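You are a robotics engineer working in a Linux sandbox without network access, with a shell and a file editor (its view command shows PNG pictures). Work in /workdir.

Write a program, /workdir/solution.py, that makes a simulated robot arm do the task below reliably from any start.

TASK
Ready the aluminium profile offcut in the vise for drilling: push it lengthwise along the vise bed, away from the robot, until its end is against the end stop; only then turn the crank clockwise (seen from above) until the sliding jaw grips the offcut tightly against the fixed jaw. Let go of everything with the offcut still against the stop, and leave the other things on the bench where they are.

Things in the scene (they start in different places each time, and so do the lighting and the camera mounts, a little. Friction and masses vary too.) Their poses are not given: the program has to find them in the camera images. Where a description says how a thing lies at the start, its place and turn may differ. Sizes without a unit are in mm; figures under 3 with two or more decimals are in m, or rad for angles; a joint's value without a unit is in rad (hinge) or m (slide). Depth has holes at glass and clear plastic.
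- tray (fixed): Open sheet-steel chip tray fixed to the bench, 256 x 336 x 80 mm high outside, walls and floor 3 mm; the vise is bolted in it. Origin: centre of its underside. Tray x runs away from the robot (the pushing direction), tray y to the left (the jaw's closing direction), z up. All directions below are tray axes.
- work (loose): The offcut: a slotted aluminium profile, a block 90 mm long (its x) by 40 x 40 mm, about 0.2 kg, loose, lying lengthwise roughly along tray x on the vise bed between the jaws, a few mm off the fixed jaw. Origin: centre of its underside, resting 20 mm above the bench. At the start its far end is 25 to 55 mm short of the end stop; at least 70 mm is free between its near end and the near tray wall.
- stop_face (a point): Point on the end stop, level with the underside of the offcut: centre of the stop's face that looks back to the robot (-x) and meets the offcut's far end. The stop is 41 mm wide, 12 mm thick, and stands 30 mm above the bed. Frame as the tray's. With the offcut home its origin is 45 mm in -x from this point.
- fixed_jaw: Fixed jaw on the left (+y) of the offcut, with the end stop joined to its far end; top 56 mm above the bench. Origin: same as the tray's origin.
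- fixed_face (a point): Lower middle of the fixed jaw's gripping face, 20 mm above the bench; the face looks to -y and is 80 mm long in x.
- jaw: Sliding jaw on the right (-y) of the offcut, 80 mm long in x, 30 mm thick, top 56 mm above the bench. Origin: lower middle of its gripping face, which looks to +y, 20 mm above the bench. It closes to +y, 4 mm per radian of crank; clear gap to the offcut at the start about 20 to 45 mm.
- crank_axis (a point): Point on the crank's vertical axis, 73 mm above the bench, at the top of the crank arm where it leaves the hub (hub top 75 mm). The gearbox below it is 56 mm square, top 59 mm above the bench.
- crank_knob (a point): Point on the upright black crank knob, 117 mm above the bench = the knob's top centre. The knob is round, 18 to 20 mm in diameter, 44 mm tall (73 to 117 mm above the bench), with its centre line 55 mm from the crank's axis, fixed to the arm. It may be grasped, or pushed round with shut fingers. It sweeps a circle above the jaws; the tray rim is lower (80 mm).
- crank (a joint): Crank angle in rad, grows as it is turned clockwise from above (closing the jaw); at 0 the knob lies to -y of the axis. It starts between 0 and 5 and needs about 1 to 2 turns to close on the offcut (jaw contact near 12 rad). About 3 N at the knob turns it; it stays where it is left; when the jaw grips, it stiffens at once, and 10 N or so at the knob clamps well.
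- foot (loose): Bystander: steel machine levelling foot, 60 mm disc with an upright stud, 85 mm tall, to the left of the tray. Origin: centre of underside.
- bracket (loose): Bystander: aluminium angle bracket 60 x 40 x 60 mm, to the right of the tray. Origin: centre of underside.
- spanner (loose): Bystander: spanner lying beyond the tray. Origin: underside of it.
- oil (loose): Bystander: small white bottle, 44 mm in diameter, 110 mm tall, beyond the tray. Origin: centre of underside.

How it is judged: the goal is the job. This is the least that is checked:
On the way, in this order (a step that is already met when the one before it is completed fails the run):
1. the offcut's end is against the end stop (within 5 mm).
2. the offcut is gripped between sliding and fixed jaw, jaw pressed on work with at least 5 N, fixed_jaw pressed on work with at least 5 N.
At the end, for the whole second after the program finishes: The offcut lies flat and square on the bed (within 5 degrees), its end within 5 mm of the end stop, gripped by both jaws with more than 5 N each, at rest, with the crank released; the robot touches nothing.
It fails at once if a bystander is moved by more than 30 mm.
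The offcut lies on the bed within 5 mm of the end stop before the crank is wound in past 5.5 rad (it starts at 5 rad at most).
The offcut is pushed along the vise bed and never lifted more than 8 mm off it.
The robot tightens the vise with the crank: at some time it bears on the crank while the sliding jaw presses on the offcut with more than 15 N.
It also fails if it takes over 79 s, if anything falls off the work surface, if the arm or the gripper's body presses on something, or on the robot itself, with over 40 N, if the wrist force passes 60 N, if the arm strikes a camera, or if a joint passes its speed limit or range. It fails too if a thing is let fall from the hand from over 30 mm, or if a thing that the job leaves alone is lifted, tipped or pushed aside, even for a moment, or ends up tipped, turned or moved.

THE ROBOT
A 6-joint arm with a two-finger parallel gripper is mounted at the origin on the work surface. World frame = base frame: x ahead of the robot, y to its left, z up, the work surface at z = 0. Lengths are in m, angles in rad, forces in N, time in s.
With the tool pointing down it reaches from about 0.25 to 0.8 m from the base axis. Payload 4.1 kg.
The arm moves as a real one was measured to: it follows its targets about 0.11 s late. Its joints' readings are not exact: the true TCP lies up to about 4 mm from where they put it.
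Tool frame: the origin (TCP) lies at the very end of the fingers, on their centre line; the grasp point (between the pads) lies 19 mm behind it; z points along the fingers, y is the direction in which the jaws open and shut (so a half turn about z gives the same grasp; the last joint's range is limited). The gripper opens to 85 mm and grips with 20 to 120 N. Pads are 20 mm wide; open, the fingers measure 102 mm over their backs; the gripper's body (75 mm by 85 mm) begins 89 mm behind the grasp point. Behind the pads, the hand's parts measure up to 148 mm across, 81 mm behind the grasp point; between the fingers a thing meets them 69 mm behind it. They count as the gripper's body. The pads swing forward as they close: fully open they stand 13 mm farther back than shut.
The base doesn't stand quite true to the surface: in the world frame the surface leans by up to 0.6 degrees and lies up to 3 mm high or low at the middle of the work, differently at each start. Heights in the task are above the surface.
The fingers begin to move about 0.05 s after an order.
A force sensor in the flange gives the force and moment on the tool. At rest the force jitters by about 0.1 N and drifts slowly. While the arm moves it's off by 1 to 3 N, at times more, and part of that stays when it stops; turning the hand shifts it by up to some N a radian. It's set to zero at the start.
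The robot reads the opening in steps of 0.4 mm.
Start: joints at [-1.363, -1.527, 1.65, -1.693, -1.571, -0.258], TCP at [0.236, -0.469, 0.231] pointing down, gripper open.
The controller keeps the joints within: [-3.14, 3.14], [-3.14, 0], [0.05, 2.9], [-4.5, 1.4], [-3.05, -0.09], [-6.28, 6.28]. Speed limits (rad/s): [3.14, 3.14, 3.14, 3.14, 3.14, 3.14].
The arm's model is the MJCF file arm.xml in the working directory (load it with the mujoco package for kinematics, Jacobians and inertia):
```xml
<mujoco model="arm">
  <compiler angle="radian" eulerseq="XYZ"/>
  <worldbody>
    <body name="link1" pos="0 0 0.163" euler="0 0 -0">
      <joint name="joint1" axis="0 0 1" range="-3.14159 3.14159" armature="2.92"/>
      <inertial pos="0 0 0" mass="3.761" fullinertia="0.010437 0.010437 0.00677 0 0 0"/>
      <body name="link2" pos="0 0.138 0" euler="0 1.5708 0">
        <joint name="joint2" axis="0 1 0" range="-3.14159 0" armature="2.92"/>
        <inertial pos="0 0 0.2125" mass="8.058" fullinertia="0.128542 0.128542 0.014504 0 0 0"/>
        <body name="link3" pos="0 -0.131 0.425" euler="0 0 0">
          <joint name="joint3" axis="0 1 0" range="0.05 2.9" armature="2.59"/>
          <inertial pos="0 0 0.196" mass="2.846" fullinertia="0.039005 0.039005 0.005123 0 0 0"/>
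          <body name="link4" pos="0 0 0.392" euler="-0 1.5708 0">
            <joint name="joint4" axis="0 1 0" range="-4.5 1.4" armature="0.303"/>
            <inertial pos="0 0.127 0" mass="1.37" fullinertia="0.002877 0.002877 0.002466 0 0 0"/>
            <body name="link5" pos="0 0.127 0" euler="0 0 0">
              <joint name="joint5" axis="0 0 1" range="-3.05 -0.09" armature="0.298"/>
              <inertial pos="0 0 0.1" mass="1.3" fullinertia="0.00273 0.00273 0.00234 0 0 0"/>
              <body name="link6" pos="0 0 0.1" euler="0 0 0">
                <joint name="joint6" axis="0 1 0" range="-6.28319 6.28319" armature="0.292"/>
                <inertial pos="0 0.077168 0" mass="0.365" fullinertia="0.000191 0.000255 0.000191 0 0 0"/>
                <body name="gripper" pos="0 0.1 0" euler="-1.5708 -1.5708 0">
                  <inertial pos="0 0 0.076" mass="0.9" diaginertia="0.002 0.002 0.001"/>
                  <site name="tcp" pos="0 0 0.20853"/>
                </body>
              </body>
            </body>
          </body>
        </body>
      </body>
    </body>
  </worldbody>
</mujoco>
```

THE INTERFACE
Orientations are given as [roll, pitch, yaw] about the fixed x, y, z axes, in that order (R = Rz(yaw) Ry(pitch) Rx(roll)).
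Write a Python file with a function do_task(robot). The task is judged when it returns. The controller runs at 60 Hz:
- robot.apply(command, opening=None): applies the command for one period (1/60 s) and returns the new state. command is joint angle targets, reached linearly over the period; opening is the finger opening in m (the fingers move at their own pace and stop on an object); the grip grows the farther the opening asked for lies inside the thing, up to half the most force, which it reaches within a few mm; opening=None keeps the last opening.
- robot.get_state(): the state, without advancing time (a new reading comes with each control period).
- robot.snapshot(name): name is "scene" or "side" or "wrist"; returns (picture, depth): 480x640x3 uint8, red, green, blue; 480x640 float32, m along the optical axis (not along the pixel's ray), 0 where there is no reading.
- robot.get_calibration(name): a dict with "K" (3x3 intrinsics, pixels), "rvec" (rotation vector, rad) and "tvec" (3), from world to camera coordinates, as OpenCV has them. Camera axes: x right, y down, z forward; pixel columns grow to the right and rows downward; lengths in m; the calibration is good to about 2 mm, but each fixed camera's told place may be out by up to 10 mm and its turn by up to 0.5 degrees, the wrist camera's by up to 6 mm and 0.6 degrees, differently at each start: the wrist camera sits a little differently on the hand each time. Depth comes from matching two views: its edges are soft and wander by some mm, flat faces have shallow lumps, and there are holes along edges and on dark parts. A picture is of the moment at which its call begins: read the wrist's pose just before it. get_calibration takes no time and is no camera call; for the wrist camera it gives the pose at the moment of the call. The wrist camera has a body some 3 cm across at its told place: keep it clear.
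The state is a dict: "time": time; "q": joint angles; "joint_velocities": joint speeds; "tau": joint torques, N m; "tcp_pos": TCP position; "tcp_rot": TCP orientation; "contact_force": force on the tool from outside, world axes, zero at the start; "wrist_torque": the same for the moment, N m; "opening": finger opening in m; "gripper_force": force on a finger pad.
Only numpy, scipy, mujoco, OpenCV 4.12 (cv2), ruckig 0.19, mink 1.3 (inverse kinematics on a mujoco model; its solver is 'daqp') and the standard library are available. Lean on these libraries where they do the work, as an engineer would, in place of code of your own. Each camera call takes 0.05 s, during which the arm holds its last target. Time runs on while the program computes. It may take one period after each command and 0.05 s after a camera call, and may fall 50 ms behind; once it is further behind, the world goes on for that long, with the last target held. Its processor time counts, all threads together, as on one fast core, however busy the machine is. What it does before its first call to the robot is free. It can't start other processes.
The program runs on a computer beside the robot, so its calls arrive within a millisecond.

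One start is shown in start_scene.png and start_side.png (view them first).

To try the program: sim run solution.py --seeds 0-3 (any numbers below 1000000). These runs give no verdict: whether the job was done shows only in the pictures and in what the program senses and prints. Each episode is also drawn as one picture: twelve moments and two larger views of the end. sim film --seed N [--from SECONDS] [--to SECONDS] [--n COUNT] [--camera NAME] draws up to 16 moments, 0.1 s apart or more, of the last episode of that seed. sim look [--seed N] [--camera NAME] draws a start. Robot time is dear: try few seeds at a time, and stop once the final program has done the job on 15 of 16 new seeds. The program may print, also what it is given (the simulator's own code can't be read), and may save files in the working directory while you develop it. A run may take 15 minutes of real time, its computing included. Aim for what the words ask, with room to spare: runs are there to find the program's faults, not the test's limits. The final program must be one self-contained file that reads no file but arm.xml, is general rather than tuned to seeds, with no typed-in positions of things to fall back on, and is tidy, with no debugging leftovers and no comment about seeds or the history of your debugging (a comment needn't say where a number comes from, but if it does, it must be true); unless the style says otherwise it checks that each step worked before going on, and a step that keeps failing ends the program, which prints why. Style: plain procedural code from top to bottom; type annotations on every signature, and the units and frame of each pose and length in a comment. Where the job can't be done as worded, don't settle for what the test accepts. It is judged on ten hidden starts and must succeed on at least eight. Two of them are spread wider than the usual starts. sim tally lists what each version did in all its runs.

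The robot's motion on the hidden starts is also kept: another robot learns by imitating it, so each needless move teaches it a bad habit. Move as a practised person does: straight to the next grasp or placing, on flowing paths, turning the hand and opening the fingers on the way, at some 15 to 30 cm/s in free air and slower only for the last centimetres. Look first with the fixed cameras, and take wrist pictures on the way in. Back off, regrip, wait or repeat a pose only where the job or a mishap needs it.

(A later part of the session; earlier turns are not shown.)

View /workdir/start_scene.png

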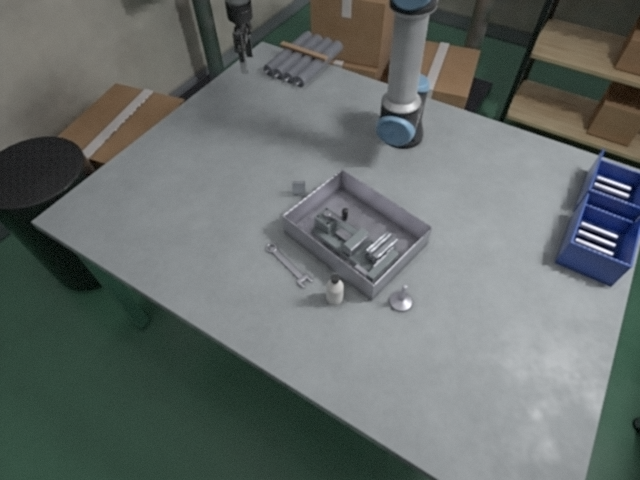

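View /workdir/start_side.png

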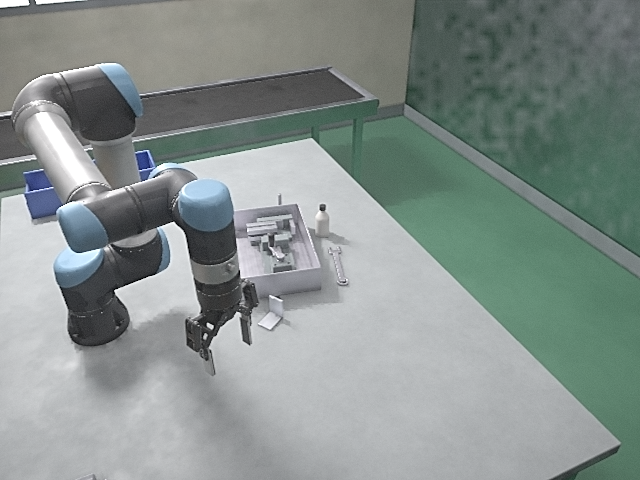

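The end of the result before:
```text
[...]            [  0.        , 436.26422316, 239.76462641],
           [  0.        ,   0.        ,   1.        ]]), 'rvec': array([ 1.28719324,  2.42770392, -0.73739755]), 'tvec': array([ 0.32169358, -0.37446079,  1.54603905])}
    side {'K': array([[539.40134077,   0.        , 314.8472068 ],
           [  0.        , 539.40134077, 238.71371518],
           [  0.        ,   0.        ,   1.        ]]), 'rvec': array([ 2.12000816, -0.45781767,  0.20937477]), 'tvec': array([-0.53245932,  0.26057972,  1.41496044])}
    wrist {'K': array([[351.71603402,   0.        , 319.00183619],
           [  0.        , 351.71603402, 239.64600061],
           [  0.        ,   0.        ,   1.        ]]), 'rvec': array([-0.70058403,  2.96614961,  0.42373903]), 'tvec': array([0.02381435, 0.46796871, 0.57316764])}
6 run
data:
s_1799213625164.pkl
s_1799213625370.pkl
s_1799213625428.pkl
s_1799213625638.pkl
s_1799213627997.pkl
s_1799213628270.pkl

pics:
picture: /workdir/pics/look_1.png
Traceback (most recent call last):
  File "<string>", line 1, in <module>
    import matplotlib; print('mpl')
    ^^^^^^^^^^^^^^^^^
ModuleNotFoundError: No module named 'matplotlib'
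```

```bash
cd /workdir; cat > dev/u.py <<'E'
import numpy as np, cv2, pickle, glob
from scipy.spatial.transform import Rotation as Ro
def cloud(dep,cal):
    K=cal['K'];R=cv2.Rodrigues(np.array(cal['rvec']))[0];t=np.array(cal['tvec'])
    v,u=np.mgrid[:480,:640]
    P=np.stack([(u-K[0,2])/K[0,0]*dep,(v-K[1,2])/K[1,1]*dep,dep],-1)
    return (P-t)@R
def hcol(z,lo=-0.01,hi=0.13,valid=None):
    im=cv2.applyColorMap(np.clip((z-lo)/(hi-lo)*255,0,255).astype(np.uint8),cv2.COLORMAP_TURBO)
    if valid is not None: im[~valid]=0
    return im
def ortho(P,x0,x1,y0,y1,res,col=None):
    H=int((x1-x0)/res);W=int((y1-y0)/res)
    r=((x1-P[:,0])/res).astype(int);c=((y1-P[:,1])/res).astype(int)
    m=(r>=0)&(r<H)&(c>=0)&(c<W)
    o=np.argsort(P[m,2]);z=np.full((H,W),np.nan);z[r[m][o],c[m][o]]=P[m,2][o]
    return z
E
cat > dev/v0.py <<'E'
from u import *
rows=[];o=[]
for f in sorted(glob.glob('../data/s_*.pkl')):
    d=pickle.load(open(f,'rb'))
    (im,dep),cal=d['scene'];P=cloud(dep,cal)
    s=np.s_[150:330,260:460]
    a=cv2.resize(im[s][...,::-1],None,fx=2.5,fy=2.5,interpolation=cv2.INTER_CUBIC);b=cv2.resize(hcol(P[...,2],valid=dep>0)[s],None,fx=2.5,fy=2.5,interpolation=0)
    z=ortho(P[dep>0],.25,.85,-.35,.35,.004)
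    c=cv2.resize(hcol(np.nan_to_num(z),valid=~np.isnan(z)),None,fx=3,fy=3,interpolation=0)
    rows.append(np.hstack([a,b,cv2.resize(c,(525,450))]))
cv2.imwrite('../pics/a.png',np.vstack(rows[:3]));cv2.imwrite('../pics/b.png',np.vstack(rows[3:]))
st=d['state'];Rt=Ro.from_euler('xyz',st['tcp_rot']).as_matrix()
for n in ['scene','side','wrist']:
    cal=d[n][1];R=cv2.Rodrigues(cal['rvec'])[0];c=-R.T@cal['tvec'];print(n,c)
print(Rt.T@(c-st['tcp_pos']));print(Rt.T@R.T)
cv2.imwrite('../pics/w.png',np.hstack([d['wrist'][0][0][...,::-1],hcol(d['wrist'][0][1],0,.5)]))
E
cd dev; python v0.py
```

View /workdir/pics/a.png

View /workdir/pics/w.png

```text
scene [1.18692925 0.41183912 1.05658538]
side [ 0.1394921  -1.18163852  1.0165679 ]
wrist [ 0.29386108 -0.53472009  0.41929237]
[ 0.08473132 -0.02240085 -0.18814576]
[[-1.97489908e-03 -9.60059062e-01 -2.79790453e-01]
 [ 9.99997938e-01 -1.76349165e-03 -1.00732125e-03]
 [ 4.73679770e-04 -2.79791866e-01  9.60060565e-01]]
```

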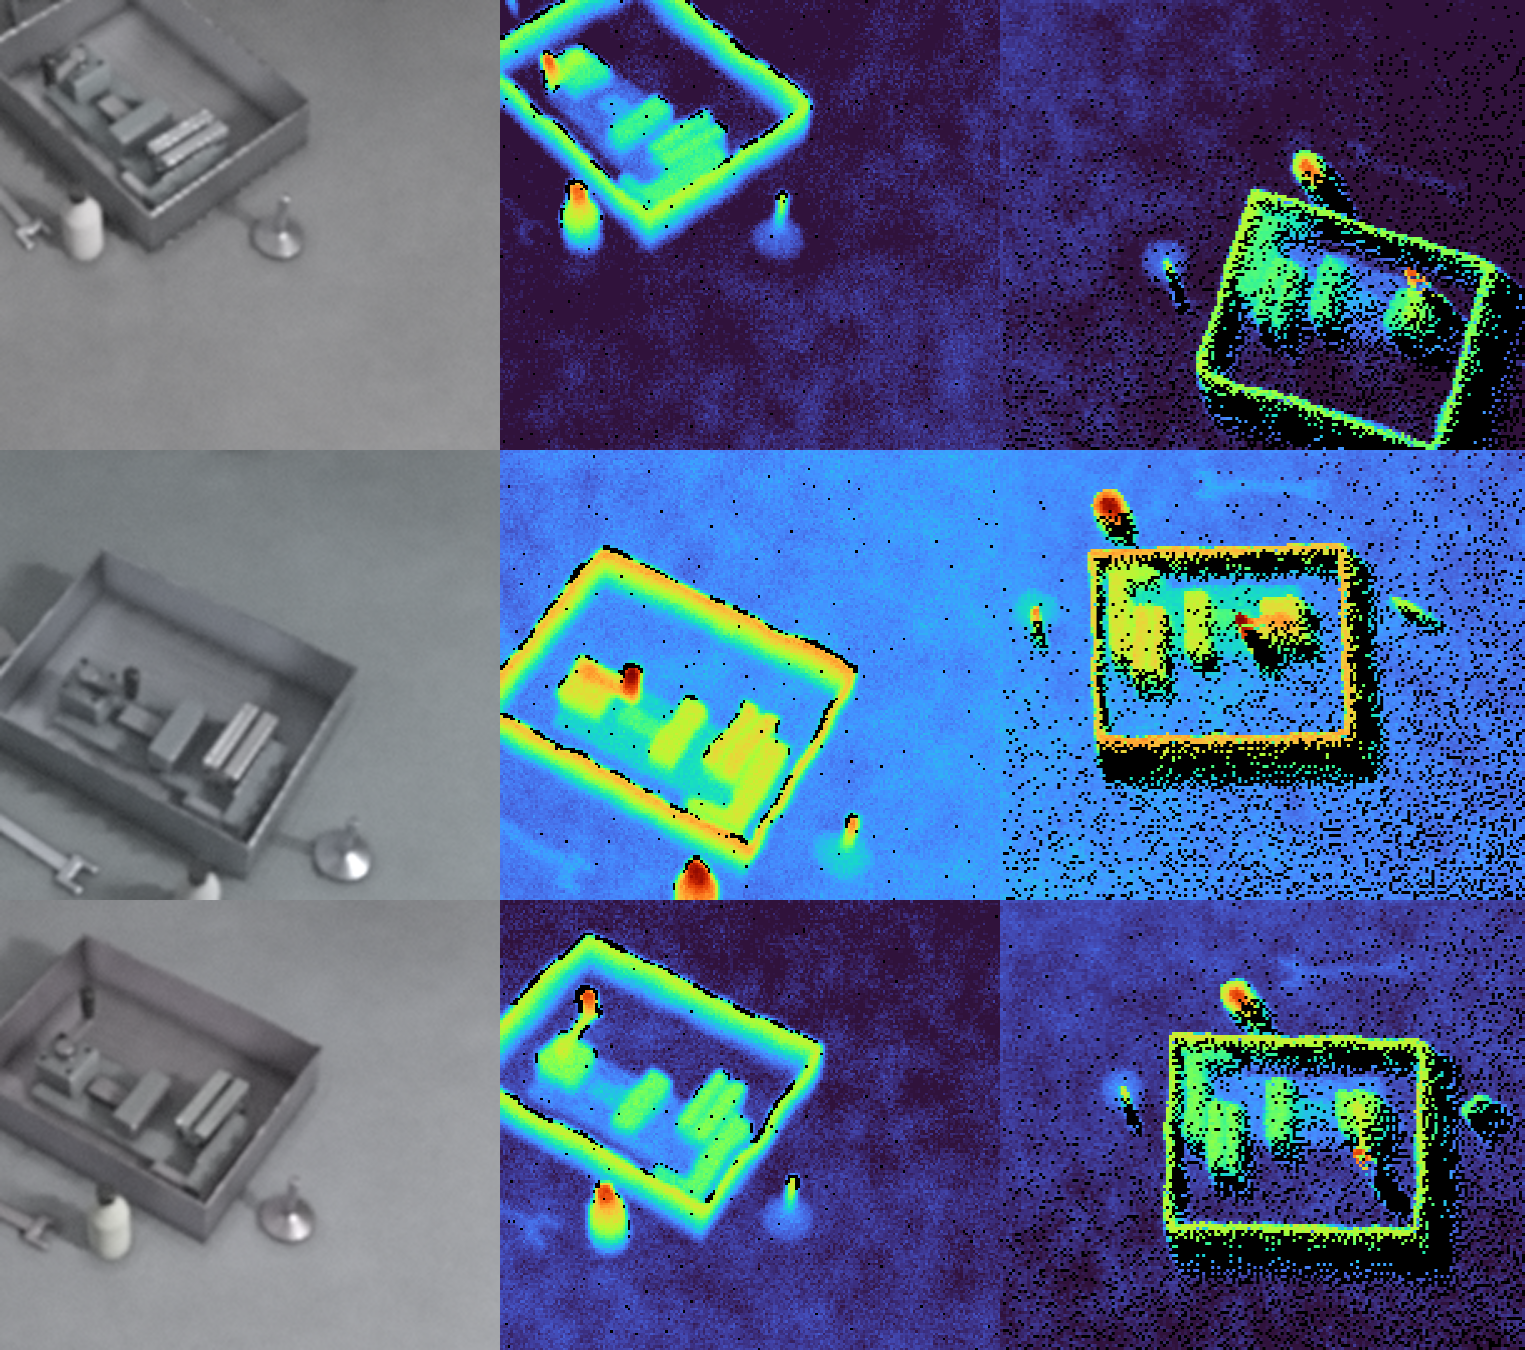

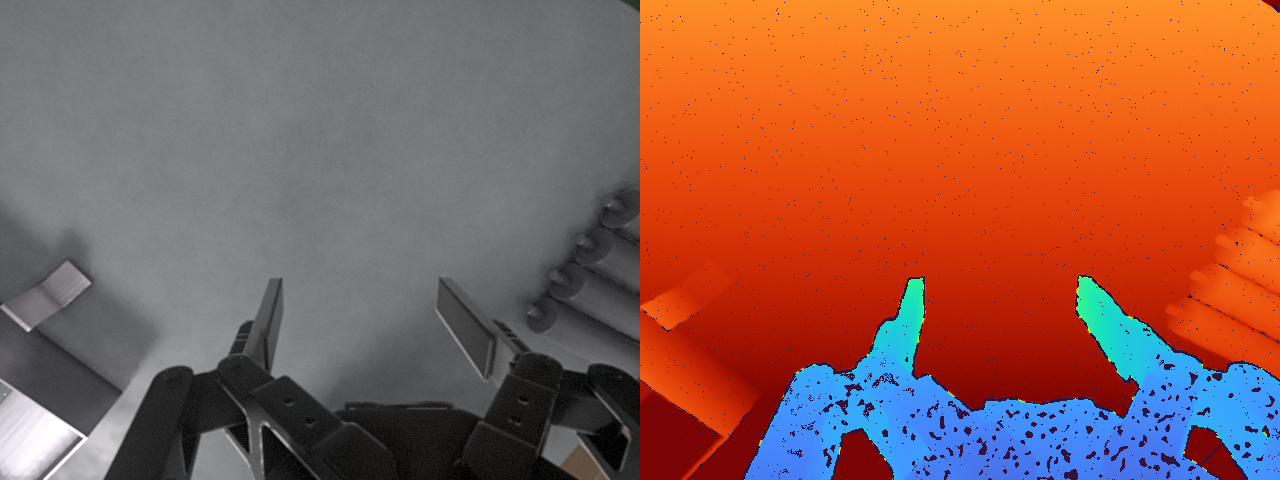

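```bash
cd /workdir; cat > dev/cap1.py <<'E'
import numpy as np, pickle, time, cv2, mujoco, mink
from scipy.spatial.transform import Rotation as Ro
from scipy.optimize import least_squares
model=mujoco.MjModel.from_xml_path('arm.xml');cfg=mink.Configuration(model)
task=mink.FrameTask('tcp','site',1.,1.)
def ik(p,yaw,q):
    cfg.update(q);R=Ro.from_euler('xyz',[np.pi,0,yaw]).as_matrix()
    task.set_target(mink.SE3.from_rotation_and_translation(mink.SO3.from_matrix(R),p))
    for i in range(3): cfg.integrate_inplace(mink.solve_ik(cfg,[task],1.,'daqp',damping=1e-8),1.)
    return cfg.q.copy()
def cloud(dep,cal):
    K=cal['K'];R=cv2.Rodrigues(np.array(cal['rvec']))[0];t=np.array(cal['tvec'])
    v,u=np.nonzero(dep);d=dep[v,u]
    return (np.stack([(u-K[0,2])/K[0,0]*d,(v-K[1,2])/K[1,1]*d,d],-1)-t)@R
def tray(P):
    P=P[(P[:,0]>.15)&(P[:,0]<.9)&(abs(P[:,1])<.5)]
    Q=P[abs(P[:,2])<.05][::10];A=np.c_[Q[:,:2],np.ones(len(Q))];c=np.array([0,0,np.median(Q[:,2])])
    for tol in [.015,.008,.005]:
        m=abs(A@c-Q[:,2])<tol;c=np.linalg.lstsq(A[m],Q[m,2])[0]
    h=P[:,2]-P[:,:2]@c[:2]-c[2];Q=P[(h>.066)&(h<.09)]
    g=np.zeros((200,200),np.float32);g[((Q[:,1]+.5)/.005).astype(int),(Q[:,0]/.005).astype(int)]=1
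    best=(0,)
    for a in range(-90,90,3):
        k=np.zeros((91,91),np.float32);cv2.polylines(k,[np.round(cv2.boxPoints(((45,45),(253/5,333/5),a))).astype(np.int32)],True,1,2)
        _,s,_,l=cv2.minMaxLoc(cv2.filter2D(g,-1,k,borderType=0))
        if s>best[0]:best=(s,(l[0]+.5)*.005,(l[1]+.5)*.005-.5,np.radians(a))
    return best
def do_task(robot):
    d={'log':[]};st=robot.get_state()
    def snap(n):
        s=robot.get_state();c=robot.get_calibration(n);return (robot.snapshot(n),c,s)
    for n in ['scene','side','wrist']:d[n]=snap(n)
    b=tray(cloud(d['scene'][0][1],d['scene'][1]));print(b);d['tray']=b
    _,x,y,a=b;R=Ro.from_euler('z',a).as_matrix();o=np.array([x,y,0])
    q=st['q'].copy();cur=np.r_[st['tcp_pos'],st['tcp_rot'][2]]
    def go(p,T,mid=None):
        nonlocal q,cur
        g=np.r_[o+R@np.array(p),a];n=int(T*60)
        for i in range(1,n+1):
            s=i/n;s=s**3*(10-15*s+6*s*s);w=cur+(g-cur)*s;q=ik(w[:3],w[3],q);s=robot.apply(q,0.);d['log'].append((w,s))
            if mid and i==int(n*mid):d['w'].append(snap('wrist'))
        cur=g
        for i in range(20):d['log'].append((g,robot.apply(q)))
        d['w'].append(snap('wrist'))
    d['w']=[]
    go([-.05,0,.2],2.5,.7);go([-.07,.09,.15],1,.5);go([0,-.08,.16],1.2)
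    pickle.dump(d,open('/workdir/data/w_%d.pkl'%int(time.time()*1000),'wb'))
E
sim run dev/cap1.py --seeds 0-5
cat > dev/v1.py <<'E'
from u import *
import sys
f=sorted(glob.glob('../data/w_*.pkl'))[int(sys.argv[1])]
d=pickle.load(open(f,'rb'));rows=[]
for i in [0,1,3]:
    (im,dep),cal,s=d['w'][i];P=cloud(dep,cal)
    rows.append(np.hstack([im[...,::-1],hcol(P[...,2],valid=dep>0)]))
cv2.imwrite('../pics/a.png',np.vstack(rows))
E
cd dev; python v1.py 0
```

View /workdir/pics/a.png

```text
seed 0: ran (7.52 s, 0.12 s of it while the program computed)
  peaks (forces smoothed over 0.04 s; joint_speed as a share of its limit): {'wrist_N': 2.88, 'joint_speed': 0.33}
  printed:
    (328.0, 0.5875, 0.057499999999999996, np.float64(0.0))
seed 1: ran (7.45 s, 0.05 s of it while the program computed)
  peaks (forces smoothed over 0.04 s; joint_speed as a share of its limit): {'wrist_N': 3.1, 'joint_speed': 0.37}
  printed:
    (324.0, 0.5925, 0.11750000000000005, np.float64(0.15707963267948966))
seed 2: ran (7.51 s, 0.11 s of it while the program computed)
  peaks (forces smoothed over 0.04 s; joint_speed as a share of its limit): {'wrist_N': 1.93, 'joint_speed': 0.2}
  printed:
    (395.0, 0.4225, -0.10749999999999998, np.float64(-0.3141592653589793))
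seed 3: ran (7.47 s, 0.07 s of it while the program computed)
  peaks (forces smoothed over 0.04 s; joint_speed as a share of its limit): {'wrist_N': 2.36, 'joint_speed': 0.26}
  printed:
    (378.0, 0.5375, -0.04249999999999998, np.float64(0.0))
seed 4: ran (7.47 s, 0.07 s of it while the program computed)
  peaks (forces smoothed over 0.04 s; joint_speed as a share of its limit): {'wrist_N': 2.73, 'joint_speed': 0.32}
  printed:
    (387.0, 0.5525, 0.022499999999999964, np.float64(-0.3141592653589793))
seed 5: ran (7.52 s, 0.12 s of it while the program computed)
  peaks (forces smoothed over 0.04 s; joint_speed as a share of its limit): {'wrist_N': 2.71, 'joint_speed': 0.35}
  printed:
    (361.0, 0.4325, 0.07250000000000001, np.float64(-0.15707963267948966))
seed 0 drawn, picture: /workdir/pics/film_12_0.png
seed 1 drawn, picture: /workdir/pics/film_12_1.png
seed 2 drawn, picture: /workdir/pics/film_12_2.png
seed 3 drawn, picture: /workdir/pics/film_12_3.png
seed 4 drawn, picture: /workdir/pics/film_12_4.png
seed 5 drawn, picture: /workdir/pics/film_12_5.png
6 run
```

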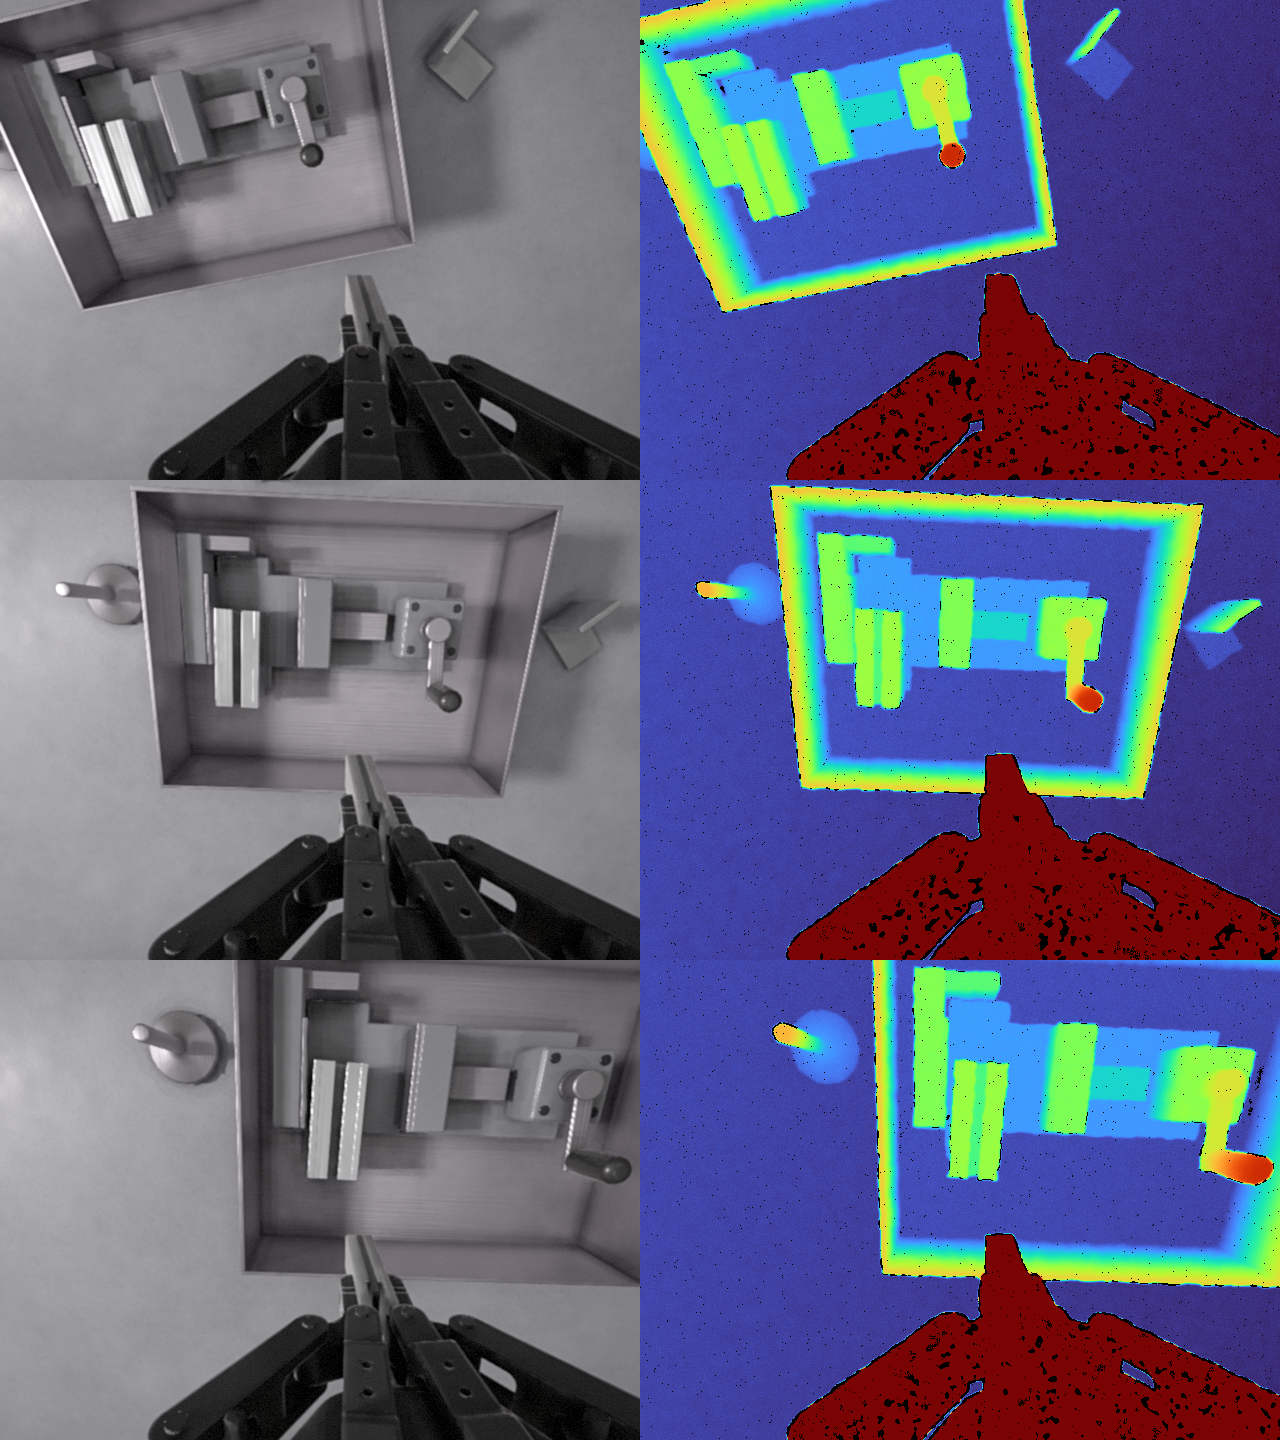

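```bash
cd /workdir/dev; cat > v2.py <<'E'
from u import *
from scipy.optimize import least_squares
ims=[]
for f in sorted(glob.glob('../data/w_*.pkl')):
  d=pickle.load(open(f,'rb'));_,x,y,a=d['tray'];print('---',x,y,a)
  for i in range(5):
    (im,dep),cal,s=d['w'][i];P=cloud(dep,cal)[dep>0]
    R=Ro.from_euler('z',a).as_matrix();L=(P-[x,y,0])@R
    Q=P[(abs(P[:,2])<.02)&((abs(L[:,0])>.145)|(abs(L[:,1])>.185))][::5];A=np.c_[Q[:,:2]-[x,y],np.ones(len(Q))];c=np.array([0,0,np.median(Q[:,2])])
    for tol in [.01,.004,.002]:
        m=abs(A@c-Q[:,2])<tol;c=np.linalg.lstsq(A[m],Q[m,2])[0]
    h=P[:,2]-(P[:,:2]-[x,y])@c[:2]-c[2]
    W=P[(h>.062)&(h<.082)&((abs(L[:,0])>.11)|(abs(L[:,1])>.155))&(abs(L[:,0])<.15)&(abs(L[:,1])<.19)]
    def res(p):
        l=(W[:,:2]-p[:2])@Ro.from_euler('z',p[2]).as_matrix()[:2,:2]
        return np.maximum(abs(l[:,0])-p[3],abs(l[:,1])-p[4])
    r=least_squares(res,[x,y,a,.125,.165],loss='cauchy',f_scale=.002).x
    # finger
    Rt=Ro.from_euler('xyz',s['tcp_rot']).as_matrix();T=(P-s['tcp_pos'])@Rt
    F=T[(abs(T[:,0])<.03)&(abs(T[:,1])<.025)&(T[:,2]>-.025)&(T[:,2]<.015)]
    G=F[(F[:,2]<np.percentile(F[:,2],98)-.003)];xf=np.percentile(G[:,0],75);G2=F[F[:,0]>xf-.002]
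    print(i,np.round(c*1000,1),np.round(r*1000,1),'fing',np.round(1000*np.r_[xf,np.percentile(G2[:,1],[2,98]),np.percentile(G2[:,2],99)],1),s['opening'])
    if i==1:
        L=(P-[r[0],r[1],0])@Ro.from_euler('z',r[2]).as_matrix();L[:,2]=h
        z=ortho(L,-.14,.14,-.18,.18,.00125)
        c=cv2.resize(hcol(np.nan_to_num(z),valid=~np.isnan(z)),None,fx=2.5,fy=2.5,interpolation=0)
        for k in range(-150,151,50):
            cv2.line(c,(360-2*k,0),(360-2*k,560),(255,255,255),1);cv2.line(c,(0,280-2*k),(720,280-2*k),(255,255,255),1)
        ims.append(c)
cv2.imwrite('../pics/a.png',np.vstack([np.hstack(ims[i:i+2]) for i in (0,2,4)]))
E
python v2.py
```

View /workdir/pics/a.png

```text
--- 0.5375 -0.04249999999999998 0.0
0 [ 4.5  8.4 -1.2] [535.9 -39.9 -40.7 124.9 164.9] fing [10.7 -7.3  6.3 -4.3] 0.0
1 [ 3.7  6.8 -1.6] [535.1 -38.4 -40.4 125.1 164.9] fing [10.7 -7.   6.4 -4.1] 0.0
2 [ 3.5  6.7 -1.9] [534.6 -38.3 -39.6 125.  164.8] fing [10.7 -7.1  6.4 -4.5] 0.0
3 [ 3.8  6.2 -2.1] [543.3 -38.4 -40.1 134.3 164.8] fing [10.9 -7.   6.3 -4.2] 0.0
4 [ 3.5  7.2 -1.4] [536.7 -38.1 -39.5 125.1 164.8] fing [10.7 -7.   6.5 -4.1] 0.0
--- 0.5925 0.11750000000000005 0.15707963267948966
0 [-14.3   1.6   0.4] [589.4 124.2 163.6 124.6 164.8] fing [  8.1 -10.9   2.1  -0.7] 0.0
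1 [-14.3  -0.1   0.2] [587.7 125.4 164.2 124.9 164.8] fing [  8.  -11.1   2.3  -0.9] 0.0
2 [-14.4  -0.2  -0. ] [587.2 125.5 163.7 124.8 164.7] fing [  8. -11.   2.  -1.] 0.0
3 [-13.9  -0.5  -0.2] [818.3 164.3 164.4 359.6 164.6] fing [  8.  -10.6   2.3  -1.4] 0.0
4 [-14.4   0.3   0.2] [589.  125.7 163.9 125.  164.6] fing [  8.  -11.    2.2  -1.5] 0.0
--- 0.5875 0.057499999999999996 0.0
0 [-3.7 14.   3.6] [596.2  56.6  17.8 124.9 165.3] fing [ 7.4 -5.4  7.8 -2.2] 0.0
1 [-5.3 12.7  2.5] [595.4  57.1  19.3 125.2 165.2] fing [ 7.3 -5.5  7.8 -2. ] 0.0
2 [-5.4 12.6  2.2] [594.1  57.1  19.4 124.3 165.1] fing [ 7.1 -5.5  7.5 -1.6] 0.0
3 [-4.9 12.2  1.8] [602.5  43.3  18.9 133.  179.2] fing [ 7.2 -5.5  7.7 -0.1] 0.0
4 [-5.4 13.1  3.2] [596.6  57.4  19.  125.3 165.2] fing [ 7.1 -5.3  7.9 -1.9] 0.0
--- 0.4225 -0.10749999999999998 -0.3141592653589793
0 [-3.9  4.  -4. ] [ 425.7 -116.4 -314.5  125.3  165.1] fing [ 5.8 -6.2  7.1 -0.6] 0.0
1 [-3.1  2.7 -3.5] [ 424.4 -116.3 -314.2  125.2  165.1] fing [ 5.9 -5.9  7.  -1.8] 0.0
2 [-3.2  2.5 -3.4] [ 423.9 -115.8 -315.2  125.1  165.3] fing [ 5.7 -5.7  7.  -1. ] 0.0
3 [-3.   1.9 -3. ] [ 412.4 -110.4 -315.   113.5  163.8] fing [ 5.9 -6.1  6.9 -0.9] 0.0
4 [-3.1  3.2 -4. ] [ 426.5 -115.8 -314.7  125.3  165.1] fing [ 5.9 -5.9  6.7 -0.9] 0.0
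--- 0.4325 0.07250000000000001 -0.15707963267948966
0 [-4.2  7.9 -5.2] [ 436.3   77.8 -207.9  125.6  165.9] fing [14.2 -5.4  8.1  2.8] 0.0
1 [-3.3  6.5 -5.1] [ 435.    79.6 -208.   125.6  165.6] fing [14.3 -5.5  8.2  1.6] 0.0
2 [-3.4  6.3 -5.2] [ 434.2   79.6 -207.4  125.5  165.8] fing [14.3 -5.5  8.   2.7] 0.0
3 [-2.7  5.8 -4.9] [ 420.9   82.4 -209.   113.   165.7] fing [14.4 -5.5  8.   1.9] 0.0
4 [-3.5  7.2 -5.2] [ 436.6   80.3 -207.6  125.6  165.6] fing [14.3 -5.7  8.1  3.3] 0.0
--- 0.5525 0.022499999999999964 -0.3141592653589793
0 [-11.2   1.6  -2.3] [ 558.1   22.1 -310.7  125.   165.1] fing [11.7 -7.1  5.9  4.6] 0.0
1 [-11.3   0.1  -2.6] [ 557.6   23.6 -310.4  125.1  165. ] fing [11.8 -7.1  5.9  3.6] 0.0
2 [-11.5   0.1  -2.9] [ 557.1   23.7 -310.7  124.9  164.9] fing [11.8 -7.1  6.1  3.4] 0.0
3 [-10.9  -0.3  -2.9] [ 586.6   14.8 -311.5  156.1  164.8] fing [11.7 -7.   6.2  4.3] 0.0
4 [-11.3   0.7  -2.4] [ 558.7   23.2 -309.7  125.2  165. ] fing [11.8 -7.   6.2  2.8] 0.0
```

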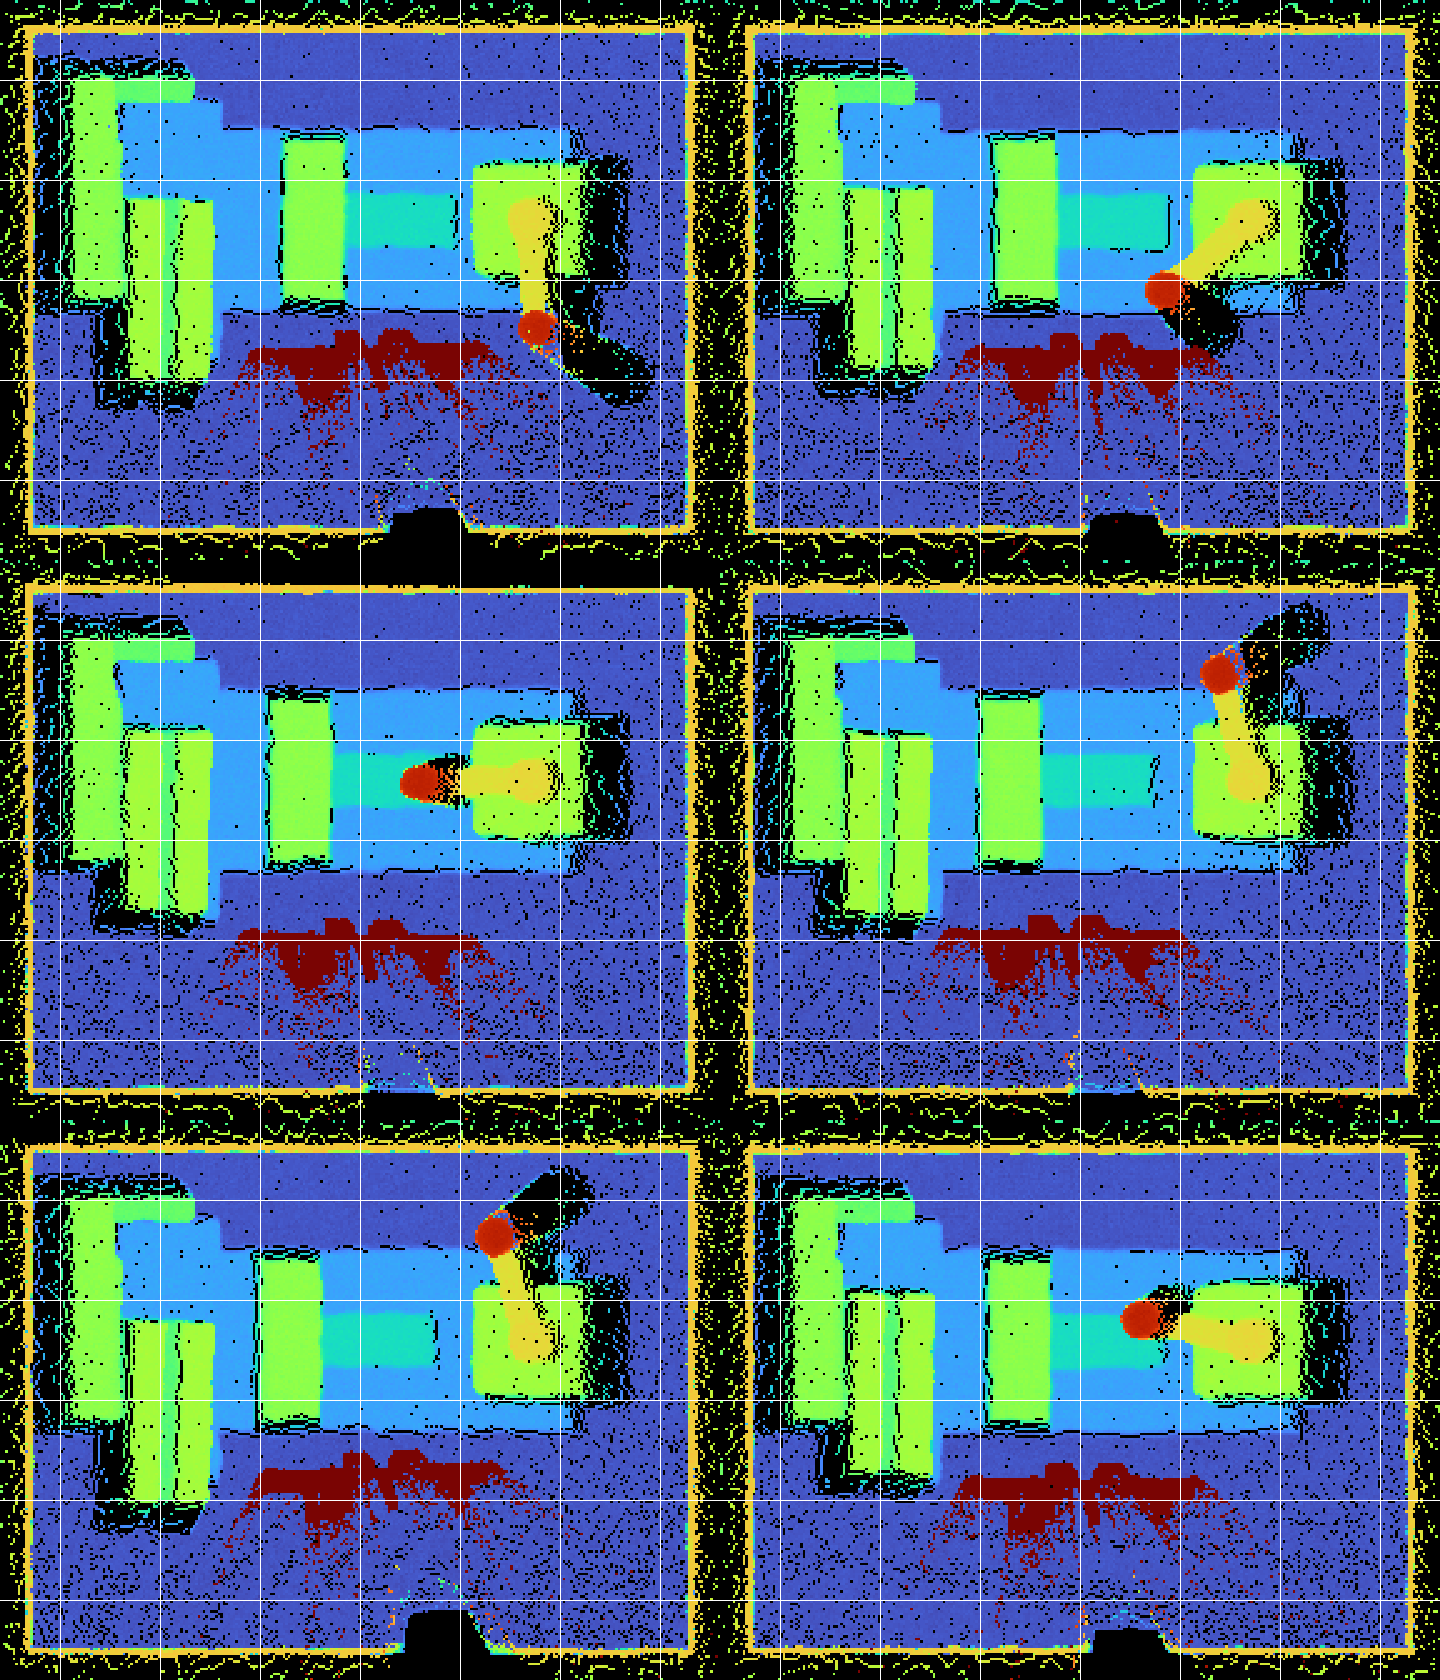

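```bash
cd /workdir/dev; cat > v3.py <<'E'
from u import *
np.set_printoptions(precision=1,suppress=True,linewidth=150)
d=pickle.load(open(sorted(glob.glob('../data/w_*.pkl'))[1],'rb'))
L=d['log']
for i in list(range(0,96,8))+list(range(96,130))+list(range(130,len(L),10)):
    w,s=L[i];v=np.linalg.norm(s['tcp_pos']-L[i-1][1]['tcp_pos'])/(s['time']-L[i-1][1]['time']);vc=np.linalg.norm(w[:3]-L[i-1][0][:3])*60
    print('%.3f'%s['time'],(w[:3]-s['tcp_pos'])*1000,'%.3f %.3f'%(vc,v),s['contact_force'],'%.4f %.1f'%(s['opening'],s['gripper_force']))
(im,dep),cal,s=d['w'][1];P=cloud(dep,cal)[dep>0]
Rt=Ro.from_euler('xyz',s['tcp_rot']).as_matrix();T=(P-s['tcp_pos'])@Rt*1000
for z in range(0,-110,-5):
    F=T[(T[:,2]<z)&(T[:,2]>z-5)&(abs(T[:,0])<40)]
    if len(F):print(z,len(F),np.percentile(F[:,0],[5,50,95]),np.percentile(F[:,1],[2,98]))
cv2.imwrite('../pics/a.png',cv2.resize(np.hstack([im[260:380,300:420,::-1],hcol(dep,.13,.23)[260:380,300:420]]),None,fx=6,fy=6,interpolation=0))
E
python v3.py
```

View /workdir/pics/a.png

```text
0.217 [-0. -0. -0.] 37.899 -0.107 [0.  0.1 0.2] 0.0854 0.0
0.350 [ 0.5  1.  -0.1] 0.023 0.004 [-0.   0.1  0.1] 0.0721 0.0
0.483 [ 2.5  4.7 -0.2] 0.075 0.035 [0.2 0.  0.1] 0.0519 0.0
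0.617 [ 5.6 10.5 -0.5] 0.147 0.092 [-0.4 -0.3 -0.2] 0.0320 0.0
0.750 [ 9.3 17.5 -0.9] 0.227 0.165 [ 0.   0.1 -1.6] 0.0121 0.0
0.883 [13.  24.8 -1.3] 0.306 0.246 [-0.5 -0.3 -0.2] 0.0000 0.0
1.017 [16.5 31.7 -1.7] 0.377 0.322 [ 0.4 -0.9  0.7] 0.0000 0.0
1.150 [19.3 37.5 -2.1] 0.434 0.389 [-0.9 -0.5 -1.7] 0.0000 0.0
1.283 [21.4 41.9 -2.3] 0.473 0.445 [1.  1.2 0.6] 0.0000 0.0
1.417 [22.6 44.5 -2.5] 0.491 0.475 [ 1.9  1.2 -0.2] 0.0000 0.0
1.550 [22.8 45.2 -2.5] 0.487 0.489 [1.  2.5 0.1] 0.0000 0.0
1.683 [22.1 43.8 -2.5] 0.461 0.482 [ 0.7  2.4 -0.1] 0.0000 0.0
1.817 [20.5 40.4 -2.3] 0.414 0.449 [1.7 3.9 0.8] 0.0000 0.0
1.833 [20.2 39.9 -2.3] 0.407 0.446 [1.6 3.4 1.8] 0.0000 0.0
1.850 [19.9 39.3 -2.3] 0.400 0.438 [2.3 3.6 2.6] 0.0000 0.0
1.867 [19.6 38.7 -2.3] 0.393 0.432 [1.3 3.5 2.9] 0.0000 0.0
1.883 [19.3 38.1 -2.2] 0.385 0.429 [0.9 4.1 1.6] 0.0000 0.0
1.900 [19.  37.4 -2.2] 0.377 0.420 [2.2 3.6 1.1] 0.0000 0.0
1.917 [18.7 36.7 -2.2] 0.369 0.413 [1.7 3.4 0.9] 0.0000 0.0
1.933 [18.3 36.  -2.1] 0.360 0.409 [ 3.   3.9 -0.7] 0.0000 0.0
1.950 [17.9 35.3 -2.1] 0.352 0.400 [ 2.9  4.2 -0.8] 0.0000 0.0
2.017 [ 9.7 19.4 -1.2] 0.343 0.355 [ 3.1  7.  -0.7] 0.0000 0.0
2.033 [10.5 20.6 -1.2] 0.334 0.245 [ 2.3  5.9 -0.3] 0.0000 0.0
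2.050 [11.5 22.2 -1.2] 0.325 0.216 [1.3 3.2 0.2] 0.0000 0.0
2.067 [12.3 23.6 -1.3] 0.315 0.215 [ 0.3  2.4 -0.3] 0.0000 0.0
2.083 [12.9 24.7 -1.3] 0.306 0.230 [ 1.5  3.2 -0.2] 0.0000 0.0
2.100 [13.3 25.5 -1.4] 0.296 0.244 [ 0.8  2.5 -0. ] 0.0000 0.0
2.117 [13.5 25.9 -1.4] 0.287 0.259 [ 0.4  2.7 -0.5] 0.0000 0.0
2.133 [13.5 26.  -1.5] 0.277 0.271 [-0.2  4.2 -0.3] 0.0000 0.0
2.150 [13.4 25.9 -1.5] 0.267 0.276 [ 1.5  4.4 -0.4] 0.0000 0.0
2.167 [13.2 25.5 -1.5] 0.257 0.280 [ 2.1  3.9 -0.9] 0.0000 0.0
2.183 [12.9 25.  -1.5] 0.247 0.282 [ 2.1  4.2 -0.4] 0.0000 0.0
2.200 [12.6 24.4 -1.4] 0.237 0.278 [ 2.4  4.3 -1.1] 0.0000 0.0
2.217 [12.2 23.7 -1.4] 0.227 0.274 [ 2.3  3.7 -0.8] 0.0000 0.0
2.233 [11.8 23.  -1.4] 0.217 0.269 [ 3.3  4.1 -0.6] 0.0000 0.0
2.250 [11.4 22.2 -1.3] 0.207 0.261 [ 2.9  4.6 -0.6] 0.0000 0.0
2.267 [11.  21.3 -1.3] 0.196 0.254 [2.4 3.8 0.7] 0.0000 0.0
2.283 [10.6 20.4 -1.2] 0.186 0.246 [2.4 4.5 0.8] 0.0000 0.0
2.300 [10.1 19.5 -1.1] 0.176 0.236 [2.6 4.5 0.2] 0.0000 0.0
2.317 [ 9.6 18.6 -1.1] 0.167 0.227 [2.4 4.6 0.5] 0.0000 0.0
2.333 [ 9.2 17.7 -1. ] 0.157 0.219 [1.8 4.  0.3] 0.0000 0.0
2.350 [ 8.7 16.8 -1. ] 0.147 0.208 [1.9 4.6 0.3] 0.0000 0.0
2.367 [ 8.3 15.9 -0.9] 0.137 0.199 [2.1 4.5 0.2] 0.0000 0.0
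2.383 [ 7.8 15.  -0.8] 0.128 0.189 [1.8 4.8 0.2] 0.0000 0.0
2.400 [ 7.4 14.1 -0.8] 0.119 0.179 [1.7 3.7 0.9] 0.0000 0.0
2.417 [ 6.9 13.2 -0.7] 0.110 0.169 [1.6 3.5 0.7] 0.0000 0.0
2.433 [ 6.5 12.3 -0.7] 0.101 0.160 [ 0.9  3.5 -0.1] 0.0000 0.0
2.600 [ 2.5  4.7 -0.2] 0.028 0.071 [ 1.2  4.6 -0.2] 0.0000 0.0
2.767 [0.3 0.6 0. ] 0.000 0.014 [ 1.   4.1 -0. ] 0.0000 0.0
2.933 [0. 0. 0.] 0.000 0.001 [0.8 3.9 0. ] 0.0000 0.0
3.150 [-0.  0. -0.] 0.000 0.000 [ 1.1  4.  -0. ] 0.0000 0.0
3.317 [-1.3  3.2 -1.9] 0.066 0.019 [0.9 3.7 0.2] 0.0000 0.0
3.483 [-4.4 10.9 -6.3] 0.159 0.104 [2.2 3.5 0. ] 0.0000 0.0
3.700 [-3.6  9.1 -5.3] 0.197 0.170 [ 0.6  5.3 -1.9] 0.0000 0.0
3.867 [-5.7 14.1 -8.3] 0.151 0.171 [ 0.9  4.  -0.6] 0.0000 0.0
4.033 [-3.   7.6 -4.4] 0.056 0.116 [ 1.   5.1 -0.7] 0.0000 0.0
4.200 [-0.4  1.1 -0.6] 0.000 0.028 [ 1.1  3.8 -0.2] 0.0000 0.0
4.367 [ 0.  0. -0.] 0.000 0.001 [1.1 3.8 0.1] 0.0000 0.0
4.583 [ 0. -0. -0.] 0.000 0.000 [1.1 4.  0.1] 0.0000 0.0
4.750 [ 2.2 -3.5  0.2] 0.071 0.020 [1.2 4.8 0.2] 0.0000 0.0
4.917 [  8.  -13.2   0.8] 0.191 0.117 [ 0.4  5.1 -0.6] 0.0000 0.0
5.083 [ 13.3 -22.2   1.4] 0.274 0.228 [0.2 5.7 0. ] 0.0000 0.0
5.250 [ 15.  -25.2   1.5] 0.279 0.281 [ 0.9  5.  -1.5] 0.0000 0.0
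5.417 [ 12.4 -20.7   1.3] 0.202 0.254 [ 1.5  3.4 -1.1] 0.0000 0.0
5.583 [  6.7 -11.1   0.7] 0.083 0.157 [ 1.7  3.6 -0.1] 0.0000 0.0
5.750 [ 1.3 -2.1  0.2] 0.002 0.045 [ 1.7  4.2 -0.1] 0.0000 0.0
5.917 [ 0.1 -0.1  0. ] 0.000 0.002 [ 0.9  3.9 -0.2] 0.0000 0.0
6.083 [0. 0. 0.] 0.000 0.000 [0.9 4.1 0.1] 0.0000 0.0
0 41 [-17.1   6.3   7.7] [-11.3  21.7]
-5 88 [0.8 7.8 8.5] [-11.  10.]
-10 112 [-6.1  7.8  8.3] [-11.3   5.7]
-15 132 [-6.9  7.7  8.2] [-11.6   9.8]
-20 139 [-5.7  7.7  8.4] [-11.4  12.2]
-25 139 [-0.7  7.9  8.4] [-11.6   6.1]
-30 156 [2.2 8.  8.5] [-12.1   4.1]
-35 164 [0.7 7.9 8.5] [-16.3   9.4]
-40 206 [-14.6   7.9   8.6] [-16.5  21.5]
-45 340 [-12.9   7.5   8.6] [-16.8  16.6]
-50 403 [-1.8  6.8  8.3] [-17.1   9.3]
-55 516 [-7.4  5.5  8.3] [-17.1  11.4]
-60 576 [-4.8  5.5  8.4] [-17.  22.]
-65 395 [-7.4  5.8  8.5] [-38.3  22.1]
-70 246 [-23.9   6.9   9.4] [-45.5  68.4]
-75 504 [-18.2   8.6  11.4] [-36.2  47.3]
-80 1393 [-9.3  9.8 11.7] [-34.1  30.6]
-85 2389 [-9.6  9.9 11.7] [-36.6  31.6]
-90 4342 [-9.5  4.9 10.8] [-38.6  32.8]
-95 2589 [-10.2   9.4  11.4] [-44.6  36.9]
-100 3040 [-9.5 10.2 15.4] [-48.9  41.1]
-105 4846 [-6.9  9.8 15.7] [-51.6  43.8]
```

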